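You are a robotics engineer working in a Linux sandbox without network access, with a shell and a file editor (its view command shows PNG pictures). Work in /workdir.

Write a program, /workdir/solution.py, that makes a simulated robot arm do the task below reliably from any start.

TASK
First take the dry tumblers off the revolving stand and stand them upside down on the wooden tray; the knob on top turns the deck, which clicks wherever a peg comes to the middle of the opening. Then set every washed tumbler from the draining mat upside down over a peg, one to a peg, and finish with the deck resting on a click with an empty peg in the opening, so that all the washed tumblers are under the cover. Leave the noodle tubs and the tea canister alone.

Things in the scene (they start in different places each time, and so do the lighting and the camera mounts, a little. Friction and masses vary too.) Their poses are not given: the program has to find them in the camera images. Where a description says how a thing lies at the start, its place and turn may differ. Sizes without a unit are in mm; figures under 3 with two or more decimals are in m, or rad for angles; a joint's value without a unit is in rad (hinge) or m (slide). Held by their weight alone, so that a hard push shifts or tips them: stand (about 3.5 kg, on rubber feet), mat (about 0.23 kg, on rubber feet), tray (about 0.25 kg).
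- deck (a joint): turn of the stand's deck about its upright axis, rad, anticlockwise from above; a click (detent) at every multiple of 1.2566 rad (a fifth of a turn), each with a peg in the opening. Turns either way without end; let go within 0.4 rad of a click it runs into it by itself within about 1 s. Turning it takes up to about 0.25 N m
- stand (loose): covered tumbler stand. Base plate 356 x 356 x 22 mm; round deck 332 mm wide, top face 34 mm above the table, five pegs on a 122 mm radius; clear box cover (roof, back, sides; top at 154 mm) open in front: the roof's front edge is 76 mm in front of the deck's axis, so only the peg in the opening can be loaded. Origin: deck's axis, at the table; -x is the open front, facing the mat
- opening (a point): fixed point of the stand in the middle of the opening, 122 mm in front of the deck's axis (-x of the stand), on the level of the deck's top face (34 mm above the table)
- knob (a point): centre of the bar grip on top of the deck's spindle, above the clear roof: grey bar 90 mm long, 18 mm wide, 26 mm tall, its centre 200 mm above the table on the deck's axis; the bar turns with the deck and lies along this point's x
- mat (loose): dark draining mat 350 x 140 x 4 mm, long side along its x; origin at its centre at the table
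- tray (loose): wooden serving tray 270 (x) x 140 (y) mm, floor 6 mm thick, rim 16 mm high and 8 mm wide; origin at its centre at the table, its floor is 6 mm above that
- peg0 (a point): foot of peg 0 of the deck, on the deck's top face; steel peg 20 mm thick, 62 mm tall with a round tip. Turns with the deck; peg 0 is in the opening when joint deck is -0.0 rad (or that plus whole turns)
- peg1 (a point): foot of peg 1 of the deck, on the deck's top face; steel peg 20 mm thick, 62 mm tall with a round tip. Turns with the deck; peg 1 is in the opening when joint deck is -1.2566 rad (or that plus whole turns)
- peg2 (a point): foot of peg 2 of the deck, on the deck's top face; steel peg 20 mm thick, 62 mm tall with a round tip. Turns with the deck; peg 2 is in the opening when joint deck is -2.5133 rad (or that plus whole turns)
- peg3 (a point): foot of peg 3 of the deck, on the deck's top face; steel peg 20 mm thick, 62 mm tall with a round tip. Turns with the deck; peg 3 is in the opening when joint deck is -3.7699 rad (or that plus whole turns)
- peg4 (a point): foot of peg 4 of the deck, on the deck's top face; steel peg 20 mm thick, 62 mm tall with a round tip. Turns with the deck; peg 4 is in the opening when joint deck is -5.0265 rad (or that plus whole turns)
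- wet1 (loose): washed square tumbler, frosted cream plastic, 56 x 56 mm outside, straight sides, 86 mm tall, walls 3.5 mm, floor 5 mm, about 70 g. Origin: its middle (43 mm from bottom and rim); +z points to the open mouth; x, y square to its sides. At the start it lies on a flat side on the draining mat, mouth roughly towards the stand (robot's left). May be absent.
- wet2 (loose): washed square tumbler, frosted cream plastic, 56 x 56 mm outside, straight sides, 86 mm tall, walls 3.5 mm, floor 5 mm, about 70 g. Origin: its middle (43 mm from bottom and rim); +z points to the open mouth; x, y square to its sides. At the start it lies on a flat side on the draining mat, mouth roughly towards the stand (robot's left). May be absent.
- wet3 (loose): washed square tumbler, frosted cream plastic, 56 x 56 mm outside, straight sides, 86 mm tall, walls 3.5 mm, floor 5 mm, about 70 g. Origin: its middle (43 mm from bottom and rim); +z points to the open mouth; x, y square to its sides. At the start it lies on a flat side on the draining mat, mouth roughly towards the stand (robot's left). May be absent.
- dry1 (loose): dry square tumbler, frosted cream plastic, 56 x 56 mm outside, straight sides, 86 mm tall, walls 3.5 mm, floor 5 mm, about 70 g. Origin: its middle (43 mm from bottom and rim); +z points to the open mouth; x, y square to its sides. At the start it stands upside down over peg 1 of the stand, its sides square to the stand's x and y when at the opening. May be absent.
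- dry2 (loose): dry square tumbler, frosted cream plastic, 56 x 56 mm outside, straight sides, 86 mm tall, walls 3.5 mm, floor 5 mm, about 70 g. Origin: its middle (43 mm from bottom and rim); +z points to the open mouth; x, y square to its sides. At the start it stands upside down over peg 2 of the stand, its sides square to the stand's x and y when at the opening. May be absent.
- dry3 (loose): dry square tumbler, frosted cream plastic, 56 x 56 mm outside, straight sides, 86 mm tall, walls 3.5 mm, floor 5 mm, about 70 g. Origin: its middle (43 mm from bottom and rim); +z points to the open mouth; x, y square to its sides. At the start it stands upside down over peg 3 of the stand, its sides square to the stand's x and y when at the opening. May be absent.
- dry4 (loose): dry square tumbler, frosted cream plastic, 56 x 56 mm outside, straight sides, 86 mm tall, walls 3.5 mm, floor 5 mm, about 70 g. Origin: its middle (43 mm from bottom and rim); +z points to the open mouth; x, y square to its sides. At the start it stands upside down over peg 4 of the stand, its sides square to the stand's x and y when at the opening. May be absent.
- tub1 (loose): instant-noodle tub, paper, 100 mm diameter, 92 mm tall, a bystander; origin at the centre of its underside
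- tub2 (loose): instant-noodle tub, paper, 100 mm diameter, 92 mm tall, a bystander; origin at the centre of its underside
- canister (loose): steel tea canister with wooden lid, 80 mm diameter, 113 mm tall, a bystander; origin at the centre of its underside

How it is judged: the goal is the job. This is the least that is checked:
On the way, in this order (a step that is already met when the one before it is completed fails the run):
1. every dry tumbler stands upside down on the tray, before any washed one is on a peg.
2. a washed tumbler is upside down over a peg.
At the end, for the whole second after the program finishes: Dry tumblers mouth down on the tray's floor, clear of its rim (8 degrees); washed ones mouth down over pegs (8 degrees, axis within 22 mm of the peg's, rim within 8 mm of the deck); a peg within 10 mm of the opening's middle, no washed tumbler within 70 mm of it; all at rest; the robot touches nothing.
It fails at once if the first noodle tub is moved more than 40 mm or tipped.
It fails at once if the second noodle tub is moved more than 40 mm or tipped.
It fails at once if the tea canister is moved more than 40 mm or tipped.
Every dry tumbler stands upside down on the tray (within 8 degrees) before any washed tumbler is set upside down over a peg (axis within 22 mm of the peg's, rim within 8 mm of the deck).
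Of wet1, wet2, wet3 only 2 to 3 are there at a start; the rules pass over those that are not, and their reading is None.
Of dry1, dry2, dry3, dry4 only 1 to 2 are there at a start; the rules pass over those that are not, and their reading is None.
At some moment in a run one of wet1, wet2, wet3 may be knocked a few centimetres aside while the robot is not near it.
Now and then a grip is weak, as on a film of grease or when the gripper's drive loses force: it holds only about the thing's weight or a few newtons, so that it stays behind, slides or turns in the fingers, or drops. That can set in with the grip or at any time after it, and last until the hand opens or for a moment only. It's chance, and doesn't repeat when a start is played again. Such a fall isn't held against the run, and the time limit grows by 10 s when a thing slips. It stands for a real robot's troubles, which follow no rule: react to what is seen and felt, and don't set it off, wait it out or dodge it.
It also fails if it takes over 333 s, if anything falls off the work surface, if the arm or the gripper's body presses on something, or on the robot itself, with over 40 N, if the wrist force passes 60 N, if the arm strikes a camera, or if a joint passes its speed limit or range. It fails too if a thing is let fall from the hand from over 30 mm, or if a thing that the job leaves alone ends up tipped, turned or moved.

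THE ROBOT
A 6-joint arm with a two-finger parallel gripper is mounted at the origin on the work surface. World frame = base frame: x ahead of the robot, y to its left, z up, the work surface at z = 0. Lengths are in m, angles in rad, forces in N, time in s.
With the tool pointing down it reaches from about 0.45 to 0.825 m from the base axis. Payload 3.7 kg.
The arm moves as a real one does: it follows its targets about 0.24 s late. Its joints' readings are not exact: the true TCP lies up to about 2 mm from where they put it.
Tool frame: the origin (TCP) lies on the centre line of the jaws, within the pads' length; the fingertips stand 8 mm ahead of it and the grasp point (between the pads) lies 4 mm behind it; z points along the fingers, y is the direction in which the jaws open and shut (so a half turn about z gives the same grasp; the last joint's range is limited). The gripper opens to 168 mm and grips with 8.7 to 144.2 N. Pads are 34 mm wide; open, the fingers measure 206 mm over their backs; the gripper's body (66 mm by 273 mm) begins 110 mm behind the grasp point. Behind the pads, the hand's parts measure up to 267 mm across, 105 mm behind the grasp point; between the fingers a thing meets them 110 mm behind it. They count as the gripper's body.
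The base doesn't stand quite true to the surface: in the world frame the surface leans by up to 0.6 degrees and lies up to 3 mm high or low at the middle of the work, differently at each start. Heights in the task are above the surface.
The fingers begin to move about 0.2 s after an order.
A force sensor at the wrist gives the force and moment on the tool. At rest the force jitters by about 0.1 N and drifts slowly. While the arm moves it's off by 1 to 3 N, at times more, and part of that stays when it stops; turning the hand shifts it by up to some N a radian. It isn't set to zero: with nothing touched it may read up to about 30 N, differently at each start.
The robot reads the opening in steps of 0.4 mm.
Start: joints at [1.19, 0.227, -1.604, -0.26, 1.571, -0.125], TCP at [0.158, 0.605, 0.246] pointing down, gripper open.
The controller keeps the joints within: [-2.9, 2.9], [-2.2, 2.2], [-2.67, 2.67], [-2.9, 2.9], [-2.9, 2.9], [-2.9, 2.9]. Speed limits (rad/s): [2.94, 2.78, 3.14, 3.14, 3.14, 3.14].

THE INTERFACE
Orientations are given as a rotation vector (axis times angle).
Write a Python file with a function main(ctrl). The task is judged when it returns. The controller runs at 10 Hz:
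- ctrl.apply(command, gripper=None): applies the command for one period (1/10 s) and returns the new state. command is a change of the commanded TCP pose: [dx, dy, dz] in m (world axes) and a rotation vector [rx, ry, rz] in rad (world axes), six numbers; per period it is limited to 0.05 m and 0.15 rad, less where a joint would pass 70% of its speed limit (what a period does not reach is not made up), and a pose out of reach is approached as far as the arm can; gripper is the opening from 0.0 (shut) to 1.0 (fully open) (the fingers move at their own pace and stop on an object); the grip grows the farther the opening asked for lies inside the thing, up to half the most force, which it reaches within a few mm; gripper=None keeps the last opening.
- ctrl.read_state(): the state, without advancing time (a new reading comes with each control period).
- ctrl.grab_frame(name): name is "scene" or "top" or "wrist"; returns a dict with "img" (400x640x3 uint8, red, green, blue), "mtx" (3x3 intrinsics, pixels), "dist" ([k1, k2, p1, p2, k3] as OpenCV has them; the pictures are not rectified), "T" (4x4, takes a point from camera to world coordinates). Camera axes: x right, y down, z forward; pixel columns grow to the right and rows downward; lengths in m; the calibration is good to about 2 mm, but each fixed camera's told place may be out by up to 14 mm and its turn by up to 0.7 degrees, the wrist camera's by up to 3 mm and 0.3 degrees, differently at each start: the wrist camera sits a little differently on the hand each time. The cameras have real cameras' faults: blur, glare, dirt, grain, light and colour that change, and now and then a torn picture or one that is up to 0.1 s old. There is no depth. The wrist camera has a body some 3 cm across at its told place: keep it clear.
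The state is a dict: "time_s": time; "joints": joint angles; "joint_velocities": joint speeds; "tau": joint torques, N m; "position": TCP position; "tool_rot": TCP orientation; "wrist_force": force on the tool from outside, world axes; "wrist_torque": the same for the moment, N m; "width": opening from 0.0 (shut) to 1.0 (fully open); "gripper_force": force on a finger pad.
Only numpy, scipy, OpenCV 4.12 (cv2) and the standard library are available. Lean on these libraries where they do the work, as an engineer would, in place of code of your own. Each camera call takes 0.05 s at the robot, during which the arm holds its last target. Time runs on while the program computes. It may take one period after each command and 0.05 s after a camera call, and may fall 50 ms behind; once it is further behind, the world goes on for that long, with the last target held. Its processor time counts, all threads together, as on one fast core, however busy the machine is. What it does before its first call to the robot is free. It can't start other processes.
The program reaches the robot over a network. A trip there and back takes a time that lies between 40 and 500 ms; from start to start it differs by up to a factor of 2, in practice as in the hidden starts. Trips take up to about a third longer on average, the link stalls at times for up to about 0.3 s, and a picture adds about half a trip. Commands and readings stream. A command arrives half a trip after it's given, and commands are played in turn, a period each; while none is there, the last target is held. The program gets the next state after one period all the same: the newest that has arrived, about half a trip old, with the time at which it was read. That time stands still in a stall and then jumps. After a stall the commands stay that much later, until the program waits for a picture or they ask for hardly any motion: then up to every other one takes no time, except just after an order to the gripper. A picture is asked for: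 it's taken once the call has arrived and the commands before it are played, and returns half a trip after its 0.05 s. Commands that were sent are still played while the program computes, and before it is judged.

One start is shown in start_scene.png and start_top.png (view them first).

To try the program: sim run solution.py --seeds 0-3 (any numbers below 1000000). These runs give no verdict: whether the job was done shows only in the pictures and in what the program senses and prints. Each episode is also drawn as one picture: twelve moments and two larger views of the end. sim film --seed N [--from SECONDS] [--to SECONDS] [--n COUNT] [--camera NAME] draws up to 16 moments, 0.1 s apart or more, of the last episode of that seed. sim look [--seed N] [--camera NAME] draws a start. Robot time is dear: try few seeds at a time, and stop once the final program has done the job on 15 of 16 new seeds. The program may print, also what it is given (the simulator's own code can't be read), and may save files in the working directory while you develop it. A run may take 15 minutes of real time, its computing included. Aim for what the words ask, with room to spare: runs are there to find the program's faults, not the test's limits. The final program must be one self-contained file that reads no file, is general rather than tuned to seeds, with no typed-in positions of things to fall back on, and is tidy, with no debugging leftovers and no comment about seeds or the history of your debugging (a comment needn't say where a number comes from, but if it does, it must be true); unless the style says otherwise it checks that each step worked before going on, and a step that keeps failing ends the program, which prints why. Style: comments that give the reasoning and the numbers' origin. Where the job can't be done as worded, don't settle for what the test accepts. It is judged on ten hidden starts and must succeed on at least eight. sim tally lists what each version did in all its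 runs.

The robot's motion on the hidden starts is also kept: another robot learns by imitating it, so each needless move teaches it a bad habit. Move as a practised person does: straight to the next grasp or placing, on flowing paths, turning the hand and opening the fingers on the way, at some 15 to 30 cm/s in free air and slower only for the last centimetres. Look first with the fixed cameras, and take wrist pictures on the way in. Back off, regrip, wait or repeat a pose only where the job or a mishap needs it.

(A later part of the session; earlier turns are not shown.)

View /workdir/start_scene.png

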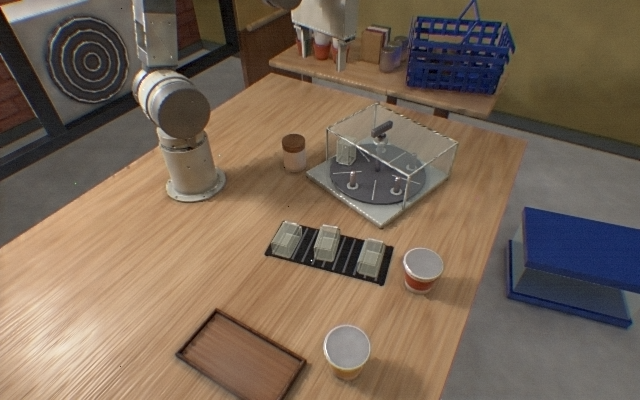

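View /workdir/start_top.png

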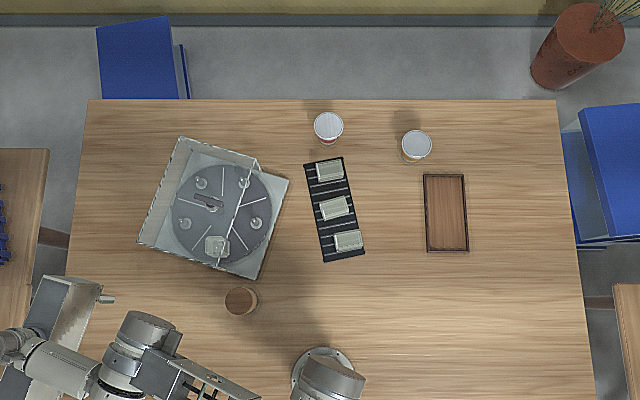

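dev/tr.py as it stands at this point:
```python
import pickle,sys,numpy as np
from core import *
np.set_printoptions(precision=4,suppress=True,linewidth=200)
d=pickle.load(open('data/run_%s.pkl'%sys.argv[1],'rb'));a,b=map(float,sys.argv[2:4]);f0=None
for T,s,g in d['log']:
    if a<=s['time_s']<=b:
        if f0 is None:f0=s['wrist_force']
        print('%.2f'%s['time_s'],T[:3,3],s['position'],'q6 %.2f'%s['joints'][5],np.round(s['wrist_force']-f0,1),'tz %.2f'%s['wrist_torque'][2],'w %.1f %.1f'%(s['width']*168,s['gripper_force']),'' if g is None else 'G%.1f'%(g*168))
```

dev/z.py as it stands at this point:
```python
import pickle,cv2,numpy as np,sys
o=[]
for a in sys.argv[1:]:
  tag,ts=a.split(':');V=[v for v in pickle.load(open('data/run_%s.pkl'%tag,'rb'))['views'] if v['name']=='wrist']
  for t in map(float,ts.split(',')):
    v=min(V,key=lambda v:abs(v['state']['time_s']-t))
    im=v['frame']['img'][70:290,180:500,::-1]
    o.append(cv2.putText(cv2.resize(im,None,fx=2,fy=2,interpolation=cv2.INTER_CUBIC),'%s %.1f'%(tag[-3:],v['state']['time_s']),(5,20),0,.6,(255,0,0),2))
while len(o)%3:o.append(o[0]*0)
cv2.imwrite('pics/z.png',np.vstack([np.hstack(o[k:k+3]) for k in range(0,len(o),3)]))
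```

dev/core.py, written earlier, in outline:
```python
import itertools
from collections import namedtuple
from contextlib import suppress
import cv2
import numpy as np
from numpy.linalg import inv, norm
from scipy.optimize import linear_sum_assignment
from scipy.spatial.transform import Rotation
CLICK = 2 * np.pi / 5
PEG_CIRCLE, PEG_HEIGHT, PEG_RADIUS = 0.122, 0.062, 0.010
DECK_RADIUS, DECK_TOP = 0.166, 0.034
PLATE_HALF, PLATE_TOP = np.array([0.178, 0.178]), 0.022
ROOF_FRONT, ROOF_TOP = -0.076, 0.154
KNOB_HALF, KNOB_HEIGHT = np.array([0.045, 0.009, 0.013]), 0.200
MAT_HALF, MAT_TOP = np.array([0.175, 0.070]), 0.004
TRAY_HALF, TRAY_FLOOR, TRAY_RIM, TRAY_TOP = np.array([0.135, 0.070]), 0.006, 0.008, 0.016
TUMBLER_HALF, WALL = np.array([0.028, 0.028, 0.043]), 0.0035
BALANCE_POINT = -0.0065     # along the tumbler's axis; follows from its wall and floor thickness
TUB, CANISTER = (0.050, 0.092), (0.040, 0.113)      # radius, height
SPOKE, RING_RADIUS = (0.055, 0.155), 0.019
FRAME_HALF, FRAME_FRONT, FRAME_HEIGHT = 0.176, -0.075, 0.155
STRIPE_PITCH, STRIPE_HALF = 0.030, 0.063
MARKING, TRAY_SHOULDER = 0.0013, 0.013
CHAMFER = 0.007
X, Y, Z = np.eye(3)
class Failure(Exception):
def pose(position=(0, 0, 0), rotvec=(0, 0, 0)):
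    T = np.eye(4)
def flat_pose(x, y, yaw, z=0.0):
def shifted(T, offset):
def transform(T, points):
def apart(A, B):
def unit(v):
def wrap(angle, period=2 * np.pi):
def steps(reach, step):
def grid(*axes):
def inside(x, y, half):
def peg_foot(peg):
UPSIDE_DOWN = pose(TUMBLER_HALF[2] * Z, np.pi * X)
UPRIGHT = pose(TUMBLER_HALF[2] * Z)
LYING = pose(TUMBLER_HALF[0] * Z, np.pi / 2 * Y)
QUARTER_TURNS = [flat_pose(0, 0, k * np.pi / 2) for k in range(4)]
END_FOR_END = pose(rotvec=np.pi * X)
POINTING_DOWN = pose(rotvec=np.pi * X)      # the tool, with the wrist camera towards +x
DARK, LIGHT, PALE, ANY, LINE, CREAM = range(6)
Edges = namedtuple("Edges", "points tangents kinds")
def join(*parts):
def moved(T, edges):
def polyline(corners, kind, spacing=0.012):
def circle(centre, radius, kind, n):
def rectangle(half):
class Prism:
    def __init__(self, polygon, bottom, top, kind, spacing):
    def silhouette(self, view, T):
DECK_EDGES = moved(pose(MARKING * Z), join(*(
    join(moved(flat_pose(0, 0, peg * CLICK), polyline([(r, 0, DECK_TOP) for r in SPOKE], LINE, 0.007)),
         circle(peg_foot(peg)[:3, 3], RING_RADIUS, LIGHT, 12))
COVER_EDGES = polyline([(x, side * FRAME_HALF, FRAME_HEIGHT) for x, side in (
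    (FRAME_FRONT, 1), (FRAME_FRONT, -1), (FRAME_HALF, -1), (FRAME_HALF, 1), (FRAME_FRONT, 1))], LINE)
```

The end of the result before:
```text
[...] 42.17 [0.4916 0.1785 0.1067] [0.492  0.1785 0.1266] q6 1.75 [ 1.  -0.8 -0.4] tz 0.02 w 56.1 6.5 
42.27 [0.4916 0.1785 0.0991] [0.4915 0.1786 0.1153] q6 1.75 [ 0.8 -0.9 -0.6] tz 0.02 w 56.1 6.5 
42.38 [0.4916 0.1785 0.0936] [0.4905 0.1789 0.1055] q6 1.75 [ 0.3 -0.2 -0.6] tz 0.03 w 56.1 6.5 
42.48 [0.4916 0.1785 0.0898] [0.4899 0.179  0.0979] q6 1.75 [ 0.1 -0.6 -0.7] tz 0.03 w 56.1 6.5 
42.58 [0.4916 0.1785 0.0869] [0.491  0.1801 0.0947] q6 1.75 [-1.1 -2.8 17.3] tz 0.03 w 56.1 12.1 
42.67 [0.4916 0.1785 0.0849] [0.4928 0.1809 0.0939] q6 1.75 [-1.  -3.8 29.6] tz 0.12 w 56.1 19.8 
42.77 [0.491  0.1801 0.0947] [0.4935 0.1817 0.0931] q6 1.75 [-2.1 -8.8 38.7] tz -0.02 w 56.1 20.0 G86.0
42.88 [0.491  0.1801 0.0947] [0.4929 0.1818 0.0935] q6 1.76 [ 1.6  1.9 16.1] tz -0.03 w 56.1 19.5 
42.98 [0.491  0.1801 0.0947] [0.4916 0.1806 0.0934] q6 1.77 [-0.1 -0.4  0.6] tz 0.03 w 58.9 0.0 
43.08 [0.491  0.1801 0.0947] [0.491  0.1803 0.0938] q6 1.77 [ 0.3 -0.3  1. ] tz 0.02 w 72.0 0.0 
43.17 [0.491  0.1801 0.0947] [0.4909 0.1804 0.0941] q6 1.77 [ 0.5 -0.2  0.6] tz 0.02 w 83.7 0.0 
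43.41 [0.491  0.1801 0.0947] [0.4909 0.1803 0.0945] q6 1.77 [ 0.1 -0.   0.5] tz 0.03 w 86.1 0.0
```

```bash
cd /workdir; export OMP_NUM_THREADS=1; python3 dev/tr.py 2109256082 36.5 41.1 | awk '{print}' | cut -c1-150; python3 dev/z.py 2109256082:35.7,41.3,43.3,51.7,57.5,59.5,67.2,72.6,74.9
```

View /workdir/pics/z.png

```text
36.54 [ 0.6744 -0.0693  0.0442] [ 0.675  -0.0861  0.0615] q6 -2.24 [0. 0. 0.] tz -0.12 w 86.1 0.0 
36.64 [ 0.6744 -0.0624  0.0374] [ 0.6749 -0.0773  0.053 ] q6 -2.23 [-0.6  0.3 -1.1] tz -0.12 w 86.1 0.0 
36.74 [ 0.6743 -0.0577  0.0326] [ 0.6745 -0.0692  0.045 ] q6 -2.22 [-1.1  1.2 -0.9] tz -0.10 w 86.1 0.0 
36.84 [ 0.6743 -0.0549  0.0298] [ 0.6743 -0.0628  0.0385] q6 -2.21 [-1.1  0.6 -0.6] tz -0.11 w 86.1 0.0 
36.93 [ 0.6743 -0.0542  0.0292] [ 0.6743 -0.0587  0.0343] q6 -2.20 [-0.7  1.8 -1.1] tz -0.12 w 86.1 0.0 G44.0
37.04 [ 0.6743 -0.0542  0.0292] [ 0.6743 -0.0561  0.0315] q6 -2.20 [-0.7  0.3 -0.9] tz -0.10 w 86.1 0.0 
37.14 [ 0.6743 -0.0542  0.0292] [ 0.6744 -0.0552  0.0304] q6 -2.20 [-0.9  0.6 -0.3] tz -0.12 w 83.3 0.0 
37.24 [ 0.6743 -0.0542  0.0292] [ 0.6746 -0.0549  0.0301] q6 -2.20 [-0.9  0.4 -0.4] tz -0.13 w 70.2 0.0 
37.33 [ 0.6743 -0.0542  0.0292] [ 0.6746 -0.0547  0.0299] q6 -2.20 [-1.1 -0.3  0.2] tz -0.23 w 56.5 45.3 
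37.44 [ 0.6743 -0.0542  0.0292] [ 0.6747 -0.0546  0.0299] q6 -2.20 [-3.5 -1.3  4.1] tz 0.35 w 56.1 71.0 
37.54 [ 0.6743 -0.0542  0.0292] [ 0.6747 -0.0546  0.0298] q6 -2.20 [-4.2 -1.7  5.8] tz 0.51 w 56.1 71.0 
37.64 [ 0.6743 -0.0542  0.0324] [ 0.6747 -0.0546  0.0298] q6 -2.20 [-4.3 -1.7  6.1] tz 0.52 w 56.1 71.0 
37.74 [ 0.6743 -0.0542  0.0401] [ 0.6741 -0.0542  0.0302] q6 -2.20 [-0.7  0.3 -1.6] tz -0.13 w 56.1 71.0 
37.84 [ 0.6743 -0.0542  0.0535] [ 0.6729 -0.0533  0.0336] q6 -2.20 [-1.4  0.7 -2.6] tz -0.09 w 56.1 71.0 
37.94 [ 0.6732 -0.0528  0.0717] [ 0.6729 -0.0531  0.0425] q6 -2.19 [-0.6  0.2 -1.7] tz -0.13 w 56.1 71.0 
38.04 [ 0.6691 -0.0476  0.09  ] [ 0.6732 -0.0531  0.0566] q6 -2.18 [-1.1  0.6 -3. ] tz -0.11 w 56.1 71.0 
38.14 [ 0.6636 -0.0406  0.1079] [ 0.6727 -0.0514  0.0743] q6 -2.13 [-0.7  0.8 -0.8] tz -0.19 w 56.1 71.0 
38.24 [ 0.6573 -0.0326  0.1255] [ 0.6692 -0.0468  0.092 ] q6 -2.05 [-1.1 -0.8 -0.3] tz -0.15 w 56.1 71.0 
38.34 [ 0.6506 -0.0241  0.1422] [ 0.6642 -0.0403  0.1098] q6 -1.94 [-0.5 -0.4 -0.2] tz -0.14 w 56.1 71.0 
38.44 [ 0.6439 -0.0156  0.1561] [ 0.6585 -0.0328  0.1274] q6 -1.81 [ 0.4 -0.4  0.1] tz -0.13 w 56.1 71.0 
38.54 [ 0.6371 -0.007   0.1669] [ 0.6518 -0.0245  0.1433] q6 -1.68 [-0.8 -0.1 -0.3] tz -0.12 w 56.1 71.0 
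38.64 [0.6304 0.0015 0.1754] [ 0.6453 -0.0161  0.157 ] q6 -1.53 [-0.7  1.3 -0.9] tz -0.13 w 56.1 71.0 
38.74 [0.6238 0.0099 0.1817] [ 0.6386 -0.0076  0.1679] q6 -1.38 [-0.2  1.3 -0.9] tz -0.12 w 56.1 71.0 
38.84 [0.6173 0.0182 0.1865] [0.6318 0.0009 0.1764] q6 -1.23 [-0.1  0.4 -0.5] tz -0.11 w 56.1 71.0 
38.94 [0.6108 0.0265 0.1903] [0.6251 0.0093 0.183 ] q6 -1.08 [ 0.8  0.3 -1.4] tz -0.10 w 56.1 71.0 
39.03 [0.6043 0.0347 0.1932] [0.619  0.017  0.1877] q6 -0.94 [ 0.7 -0.1 -2.3] tz -0.10 w 56.1 71.0 
39.14 [0.5978 0.043  0.1949] [0.6119 0.026  0.192 ] q6 -0.78 [-0.3  0.2 -1.9] tz -0.09 w 56.1 71.0 
39.24 [0.5913 0.0512 0.1961] [0.6053 0.0343 0.1948] q6 -0.63 [-1.2  0.8 -2. ] tz -0.09 w 56.1 71.0 
39.34 [0.5848 0.0594 0.1966] [0.5988 0.0425 0.1967] q6 -0.48 [-0.3  0.8 -1.3] tz -0.08 w 56.1 71.0 
39.44 [0.5782 0.0677 0.1967] [0.5923 0.0508 0.1978] q6 -0.32 [-0.8 -0.2 -0.9] tz -0.07 w 56.1 71.0 
39.54 [0.5717 0.0761 0.1966] [0.5858 0.059  0.1984] q6 -0.17 [-0.  -0.8 -2.8] tz -0.07 w 56.1 71.0 
39.64 [0.565  0.0846 0.1963] [0.5793 0.0674 0.1986] q6 -0.02 [ 1.3  0.6 -2.3] tz -0.06 w 56.1 71.0 
39.74 [0.5581 0.0933 0.1959] [0.5727 0.0758 0.1985] q6 0.14 [-0.  -1.4 -2.4] tz -0.05 w 56.1 71.0 
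39.84 [0.5512 0.1021 0.1953] [0.566  0.0843 0.1983] q6 0.30 [-0.3 -1.  -2.2] tz -0.03 w 56.1 71.0 
39.94 [0.544  0.1112 0.1943] [0.5592 0.093  0.1978] q6 0.45 [ 0.8 -0.8 -2.6] tz -0.03 w 56.1 71.0 
40.04 [0.5366 0.1206 0.1928] [0.5523 0.1018 0.197 ] q6 0.61 [-1.1  0.  -2.6] tz -0.03 w 56.1 71.0 
40.14 [0.5287 0.1307 0.1903] [0.5452 0.111  0.196 ] q6 0.77 [-0.3 -1.3 -2.5] tz -0.03 w 56.1 71.0 
40.24 [0.5201 0.1415 0.1858] [0.5379 0.1205 0.1943] q6 0.93 [-1.  -1.2 -1.3] tz -0.02 w 56.1 71.0 
40.34 [0.5111 0.153  0.1799] [0.5302 0.1306 0.1914] q6 1.09 [ 0.  -1.2 -2. ] tz -0.02 w 56.1 71.0 
40.44 [0.5031 0.1631 0.1746] [0.5221 0.1413 0.187 ] q6 1.25 [-0.4 -0.9 -2.7] tz 0.01 w 56.1 71.0 
40.54 [0.4971 0.1708 0.1707] [0.5138 0.1518 0.1822] q6 1.39 [-0.2 -0.7 -2.1] tz 0.03 w 56.1 71.0 
40.64 [0.4932 0.1758 0.1681] [0.5063 0.1613 0.1772] q6 1.52 [-0.9 -1.1 -2.2] tz 0.06 w 56.1 71.0 
40.74 [0.4913 0.1781 0.1669] [0.5001 0.1687 0.1731] q6 1.62 [-1.2 -0.5 -2.5] tz 0.08 w 56.1 71.0 
40.84 [0.4911 0.1783 0.1668] [0.4959 0.1737 0.1704] q6 1.68 [-1.9 -0.2 -2.6] tz 0.08 w 56.1 71.0 G55.8
40.94 [0.4911 0.1783 0.1668] [0.4936 0.1764 0.1692] q6 1.72 [-1.6 -0.4 -2.8] tz 0.07 w 56.1 71.0 
41.04 [0.4911 0.1783 0.1668] [0.4928 0.1774 0.1688] q6 1.74 [-1.2 -0.5 -2.4] tz 0.03 w 56.1 71.0
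```

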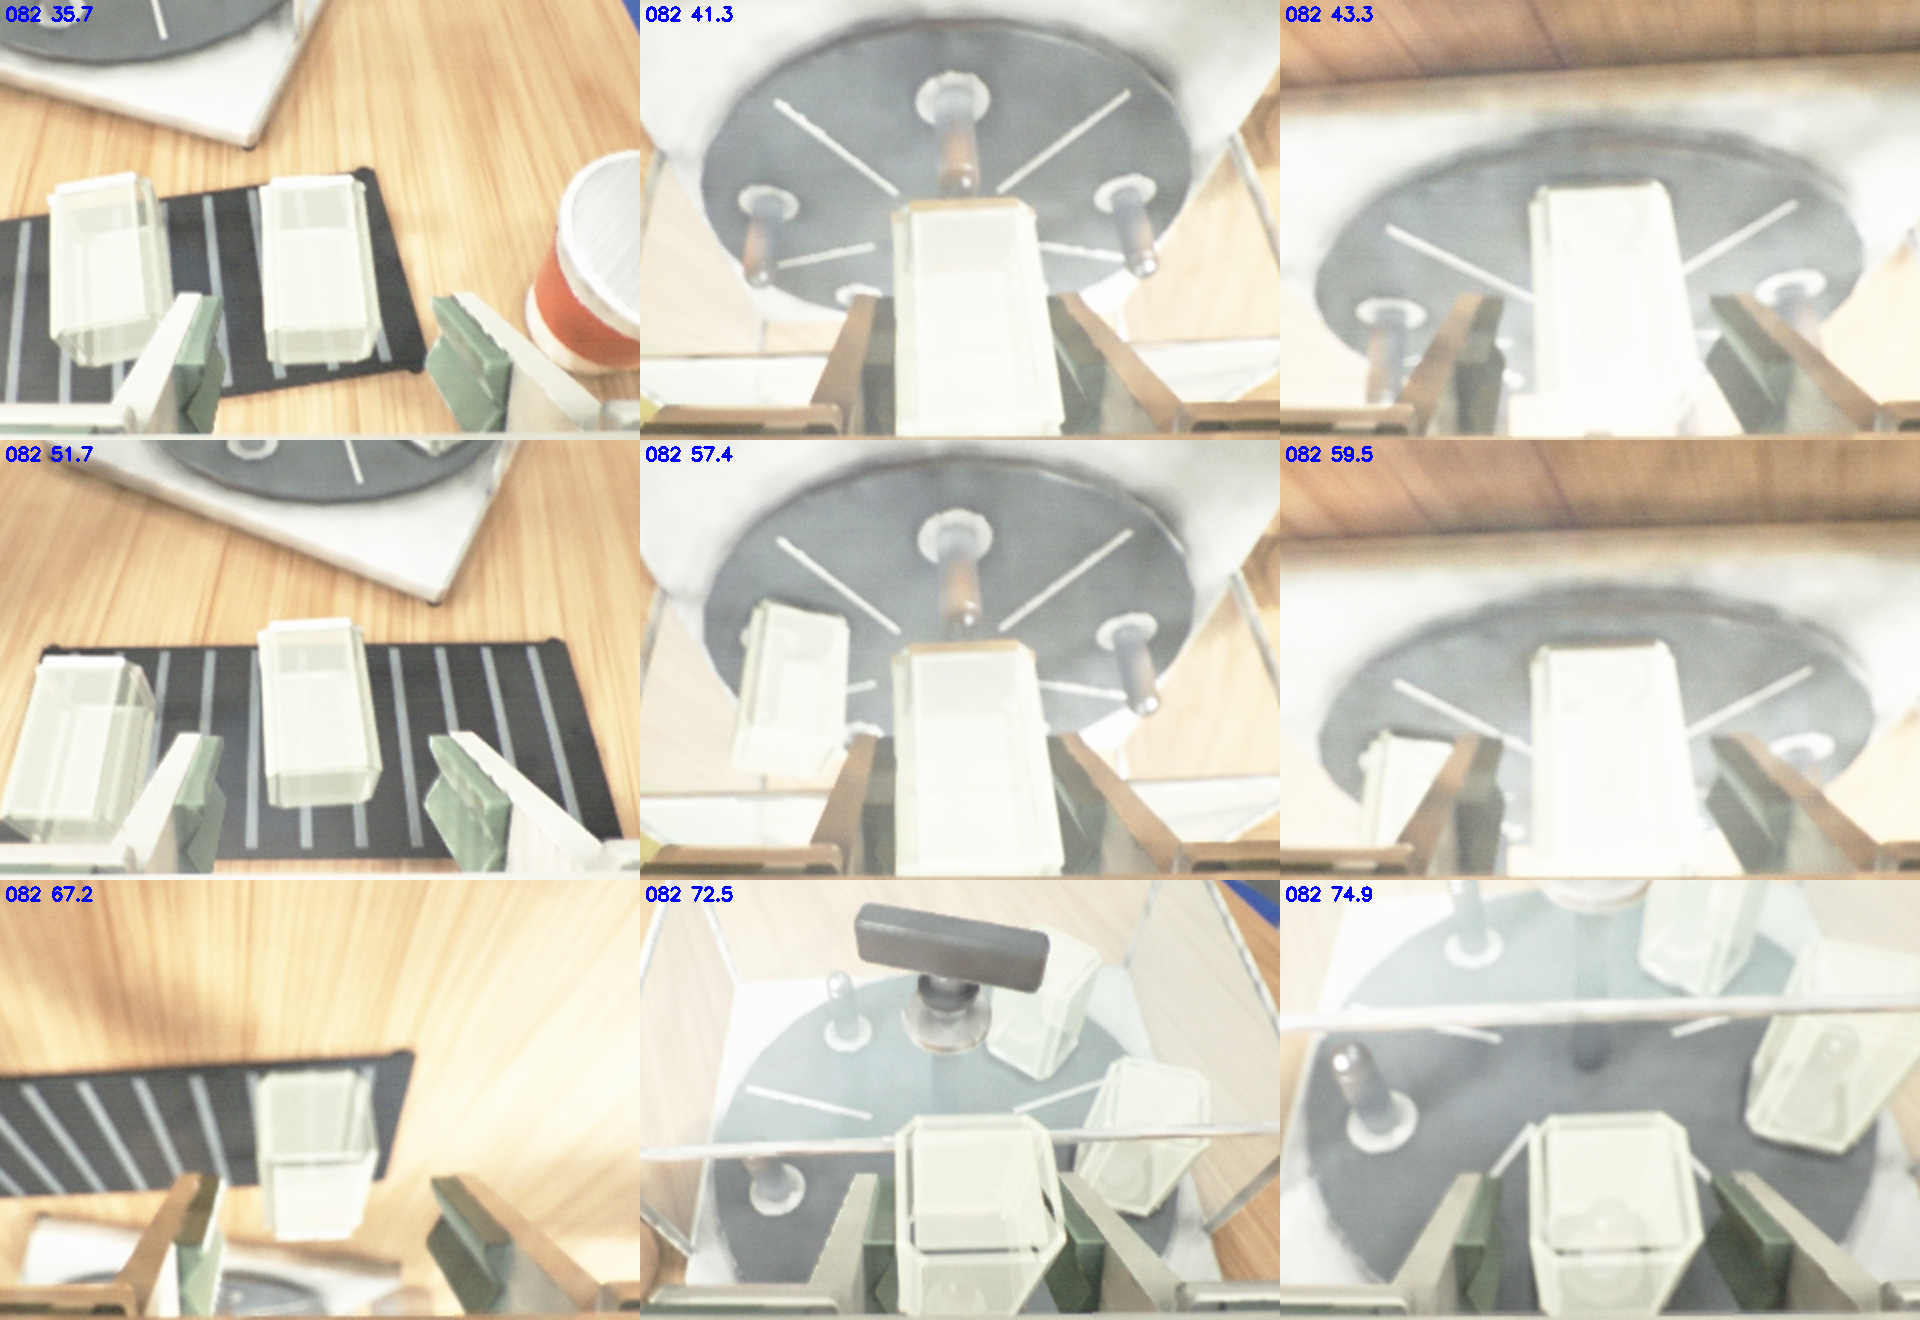

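```bash
cd /workdir; export OMP_NUM_THREADS=1; cat > dev/ct.py <<'E'
import pickle,sys,numpy as np
from core import *
np.set_printoptions(precision=3,suppress=True,linewidth=200)
d=pickle.load(open('data/run_%s.pkl'%sys.argv[1],'rb'));a,b=map(float,sys.argv[2:4]);f0=None
for T,s,g in d['log']:
    if a<=s['time_s']<=b:
        if f0 is None:f0=s['wrist_force'];t0=s['wrist_torque']
        R=pose(rotvec=s['tool_rot'])[:3,:3];f=R.T@(s['wrist_force']-f0);t=R.T@(s['wrist_torque']-t0)
        if norm(f)>5: print('%.2f'%s['time_s'],s['position'],'f',f,'t',t,'line pt',np.cross(f,t)/(f@f),'dir',unit(f),'axis',R[:,2],s['gripper_force'])
print([(T[:3,3],r) for T,r,h in d['by']])
E
python3 dev/ct.py 2109256082 42.2 43; python3 dev/ct.py 2109256112 21.6 22;python3 dev/tr.py 2109256082 57.3 59.2; sim film --seed 0 --from 41.5 --to 43.2 --n 6 --camera wrist
```

```text
42.58 [0.491 0.18  0.095] f [-11.109   1.519 -14.192] t [ 0.161 -2.786 -0.287] line pt [-0.122 -0.017  0.094] dir [-0.614  0.084 -0.785] axis [ 0.251  0.675 -0.693] 12.10896983742714
42.67 [0.493 0.181 0.094] f [-19.559   1.211 -23.175] t [ 0.22  -4.854 -0.514] line pt [-0.123 -0.016  0.103] dir [-0.644  0.04  -0.764] axis [ 0.256  0.679 -0.688] 19.750125110149384
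42.77 [0.493 0.182 0.093] f [-22.85    0.484 -33.013] t [ 0.317 -5.893 -0.43 ] line pt [-0.121 -0.013  0.083] dir [-0.569  0.012 -0.822] axis [ 0.257  0.681 -0.685] 20.009605740197003
42.88 [0.493 0.182 0.093] f [-14.119   0.725  -9.371] t [ 0.207 -3.543 -0.294] line pt [-0.116 -0.021  0.173] dir [-0.832  0.043 -0.553] axis [ 0.254  0.682 -0.686] 19.532511615616386
[(array([ 0.273, -0.055,  0.   ]), 0.05), (array([ 0.164, -0.255,  0.   ]), 0.05), (array([-0.228,  0.389,  0.   ]), 0.04)]
21.81 [ 0.57  -0.044  0.034] f [ 31.49  -19.739 -41.836] t [6.76  8.527 0.645] line pt [ 0.11  -0.097  0.128] dir [ 0.563 -0.353 -0.748] axis [ 0.052  0.709 -0.703] 72.13420271873474
[(array([0.269, 0.045, 0.   ]), 0.05), (array([ 0.208, -0.287,  0.   ]), 0.05), (array([-0.349,  0.356,  0.   ]), 0.04)]
57.49 [0.4925 0.1781 0.1675] [0.4929 0.1779 0.1682] q6 1.75 [0. 0. 0.] tz 0.03 w 56.5 31.7 G56.2
57.59 [0.4925 0.1781 0.1675] [0.4928 0.178  0.1679] q6 1.75 [-0.2 -0.1 -0. ] tz 0.03 w 56.5 31.7 
57.69 [0.4924 0.1781 0.1653] [0.4928 0.1781 0.1678] q6 1.75 [-0.4 -0.1  0.3] tz 0.02 w 56.8 21.0 
57.79 [0.4923 0.1782 0.1603] [0.4929 0.1781 0.167 ] q6 1.75 [-0.2 -0.2  1. ] tz 0.03 w 56.8 20.1 
57.89 [0.4922 0.1782 0.1524] [0.493  0.1782 0.164 ] q6 1.75 [-0.3 -0.2  0.6] tz 0.02 w 56.8 20.1 
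57.99 [0.4922 0.1782 0.1415] [0.493  0.1782 0.1583] q6 1.75 [-0.2  0.6  1.1] tz 0.04 w 56.8 20.1 
58.09 [0.4922 0.1782 0.1285] [0.4931 0.1782 0.1502] q6 1.75 [-0.1 -0.1  1.2] tz 0.03 w 56.8 20.1 
58.19 [0.4922 0.1782 0.1169] [0.4931 0.1782 0.1395] q6 1.75 [-0.5  0.1  1.3] tz 0.02 w 56.8 20.1 
58.29 [0.4922 0.1782 0.1072] [0.4927 0.1783 0.1273] q6 1.75 [-1.3  0.   0.6] tz 0.02 w 56.8 20.1 
58.39 [0.4922 0.1782 0.0996] [0.4921 0.1784 0.116 ] q6 1.75 [-0.5  0.8  0.8] tz 0.02 w 56.8 20.1 
58.49 [0.4922 0.1782 0.094 ] [0.4912 0.1786 0.1061] q6 1.75 [-0.6 -0.1 -0.2] tz 0.03 w 56.8 20.1 
58.58 [0.4922 0.1782 0.0901] [0.4906 0.1788 0.099 ] q6 1.75 [-0.9  0.2  0.1] tz 0.05 w 56.8 20.1 
58.69 [0.4922 0.1782 0.0872] [0.4905 0.1789 0.0929] q6 1.75 [-0.9  0.6 -0.4] tz 0.05 w 56.8 20.1 
58.79 [0.4922 0.1782 0.0851] [0.491  0.1787 0.0895] q6 1.75 [-0.3 -0.1  0.2] tz 0.03 w 56.8 20.1 
58.89 [0.4922 0.1782 0.084 ] [0.4917 0.1785 0.0874] q6 1.75 [ 0.   0.1 -0.1] tz 0.03 w 56.8 20.1 
58.99 [0.4922 0.1782 0.0837] [0.492  0.1784 0.0859] q6 1.75 [-0.2  0.2  0.1] tz 0.03 w 56.8 20.1 G86.0
59.09 [0.4922 0.1782 0.0837] [0.4922 0.1784 0.0849] q6 1.75 [-0.2  0.2 -0.1] tz 0.03 w 56.8 20.1 
59.19 [0.4922 0.1782 0.0837] [0.4923 0.1784 0.0845] q6 1.75 [-0.3  0.1  0.7] tz 0.03 w 59.3 0.0 
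picture: /workdir/pics/part_1_0.png
```

View /workdir/pics/part_1_0.png

```bash
cd /workdir; export OMP_NUM_THREADS=1; cat > dev/eg.py <<'E'
import pickle,sys,glob,numpy as np
for tag in sys.argv[1:]:
    d=pickle.load(open('data/run_%s.pkl'%tag,'rb'));L=d['log']
    for i,(T,s,g) in enumerate(L):
        if g is not None and 0.054<g*.168<0.058 and not any(x[2] is not None and 0.054<x[2]*.168<0.058 for x in L[i-12:i]):
            print(tag[-3:],'%.1f'%s['time_s'],' '.join('%s%.0f(%.1f)'%('' if x[2] is None else '[G%.2f]'%(x[2]*168),x[1]['gripper_force'],x[1]['width']*168) for x in L[i:i+14]))
E
python3 dev/eg.py 2109256082 2109364806 2109256112 2109375652
```

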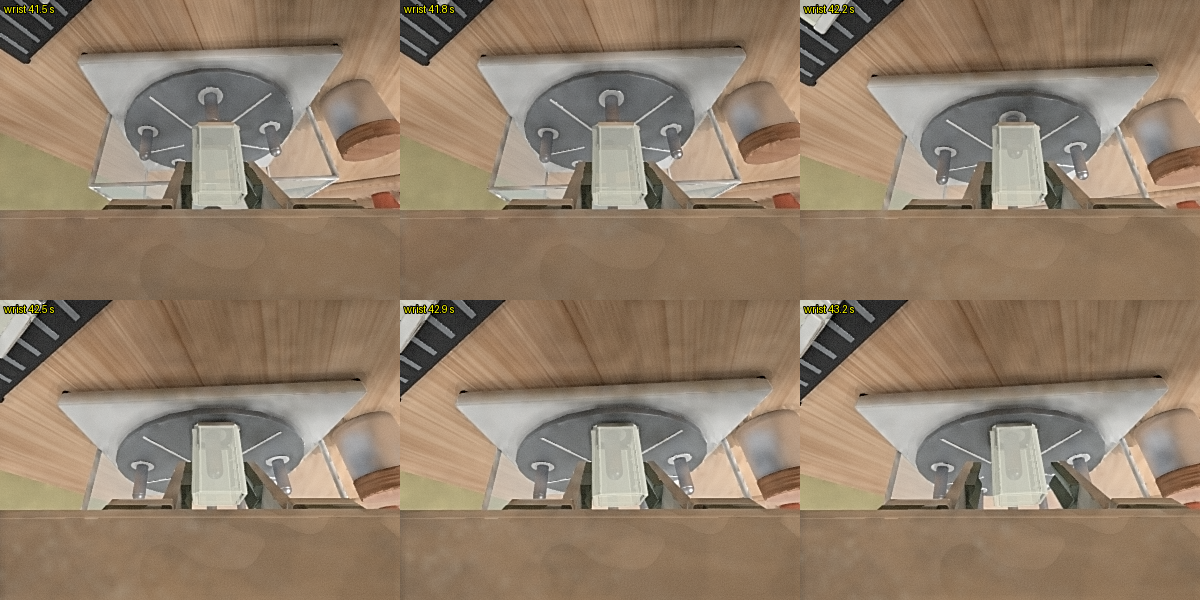

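```text
082 13.5 [G55.47]72(55.8) 72(55.8) 72(55.8) 26(56.1) [G55.75]26(56.1) 26(56.1) 17(56.1) 17(56.1) 17(56.1) 17(56.1) 17(56.1) 17(56.1) 17(56.1) 17(56.1)
082 30.1 [G55.82]71(56.1) 71(56.1) 71(56.1) 71(56.1) [G56.14]27(56.5) 27(56.5) 19(56.5) 18(56.5) 18(56.5) 18(56.5) 18(56.5) 18(56.5) 18(56.5) 18(56.5)
082 40.8 [G55.82]71(56.1) 71(56.1) 71(56.1) 33(56.5) 7(56.1) 7(56.1) 7(56.1) 7(56.1) 7(56.1) 7(56.1) 7(56.1) 7(56.1) 7(56.1) 7(56.1)
082 57.0 [G55.82]71(56.1) 71(56.1) 71(56.1) 32(56.5) [G56.24]32(56.5) 32(56.5) 21(56.8) 20(56.8) 20(56.8) 20(56.8) 20(56.8) 20(56.8) 20(56.8) 20(56.8)
082 72.1 [G55.82]71(56.1) 71(56.1) 71(56.1) 22(56.1) [G55.99]21(56.5) 21(56.5) 17(56.5) 16(56.5) 16(56.5) 16(56.5) 16(56.5) 16(56.5) 16(56.5) 16(56.5)
806 13.8 [G55.82]71(56.1) 71(56.1) 71(56.1) 22(56.5) [G56.00]21(56.5) 21(56.5) 16(56.5) 16(56.5) 16(56.5) 16(56.5) 16(56.5) 16(56.5) 16(56.5) 16(56.5)
806 29.7 [G56.53]70(56.8) 70(56.8) 70(56.8) 37(57.2) [G56.99]34(57.2) 34(57.2) 24(57.5) 22(57.5) 22(57.5) 22(57.5) 22(57.5) 22(57.5) 22(57.5) 22(57.5)
806 41.5 [G55.82]71(56.1) 71(56.1) 71(56.1) 71(56.1) [G56.01]21(56.5) 21(56.5) 17(56.5) 16(56.5) 16(56.5) 16(56.5) 16(56.5) 16(56.5) 16(56.5) 16(56.5)
806 58.0 [G56.17]71(56.5) 71(56.5) 71(56.5) 30(56.8) [G56.51]28(56.8) 28(56.8) 20(56.8) 19(56.8) 19(56.8) 19(56.8) 19(56.8) 19(56.8) 19(56.8) 19(56.8)
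112 13.8 [G55.47]72(55.8) 72(55.8) 72(55.8) 28(55.8) [G55.63]20(55.8) 20(55.8) 14(56.1) 14(56.1) 14(56.1) 14(56.1) 14(56.1) 14(56.1) 14(56.1) 14(56.1)
652 13.5 [G55.47]72(55.8) 72(55.8) 72(55.8) 21(56.1) [G55.65]21(56.1) 21(56.1) 15(56.1) 15(56.1) 15(56.1) 15(56.1) 15(56.1) 15(56.1) 15(56.1) 15(56.1)
652 23.6 [G55.47]72(55.8) 72(55.8) 72(55.8) 20(55.8) [G55.63]20(55.8) 20(55.8) 15(56.1) 15(56.1) 15(56.1) 15(56.1) 15(56.1) 15(56.1) 15(56.1) 15(56.1)
652 39.1 [G55.47]72(55.8) 72(55.8) 72(55.8) 23(56.1) [G55.68]23(56.1) 23(56.1) 16(56.1) 16(56.1) 16(56.1) 16(56.1) 16(56.1) 16(56.1) 16(56.1) 16(56.1)
652 55.3 [G55.47]72(55.8) 72(55.8) 72(55.8) 27(56.1) [G55.77]26(56.1) 26(56.1) 18(56.1) 17(56.1) 17(56.1) 17(56.1) 17(56.1) 17(56.1) 17(56.1) 17(56.1)
```

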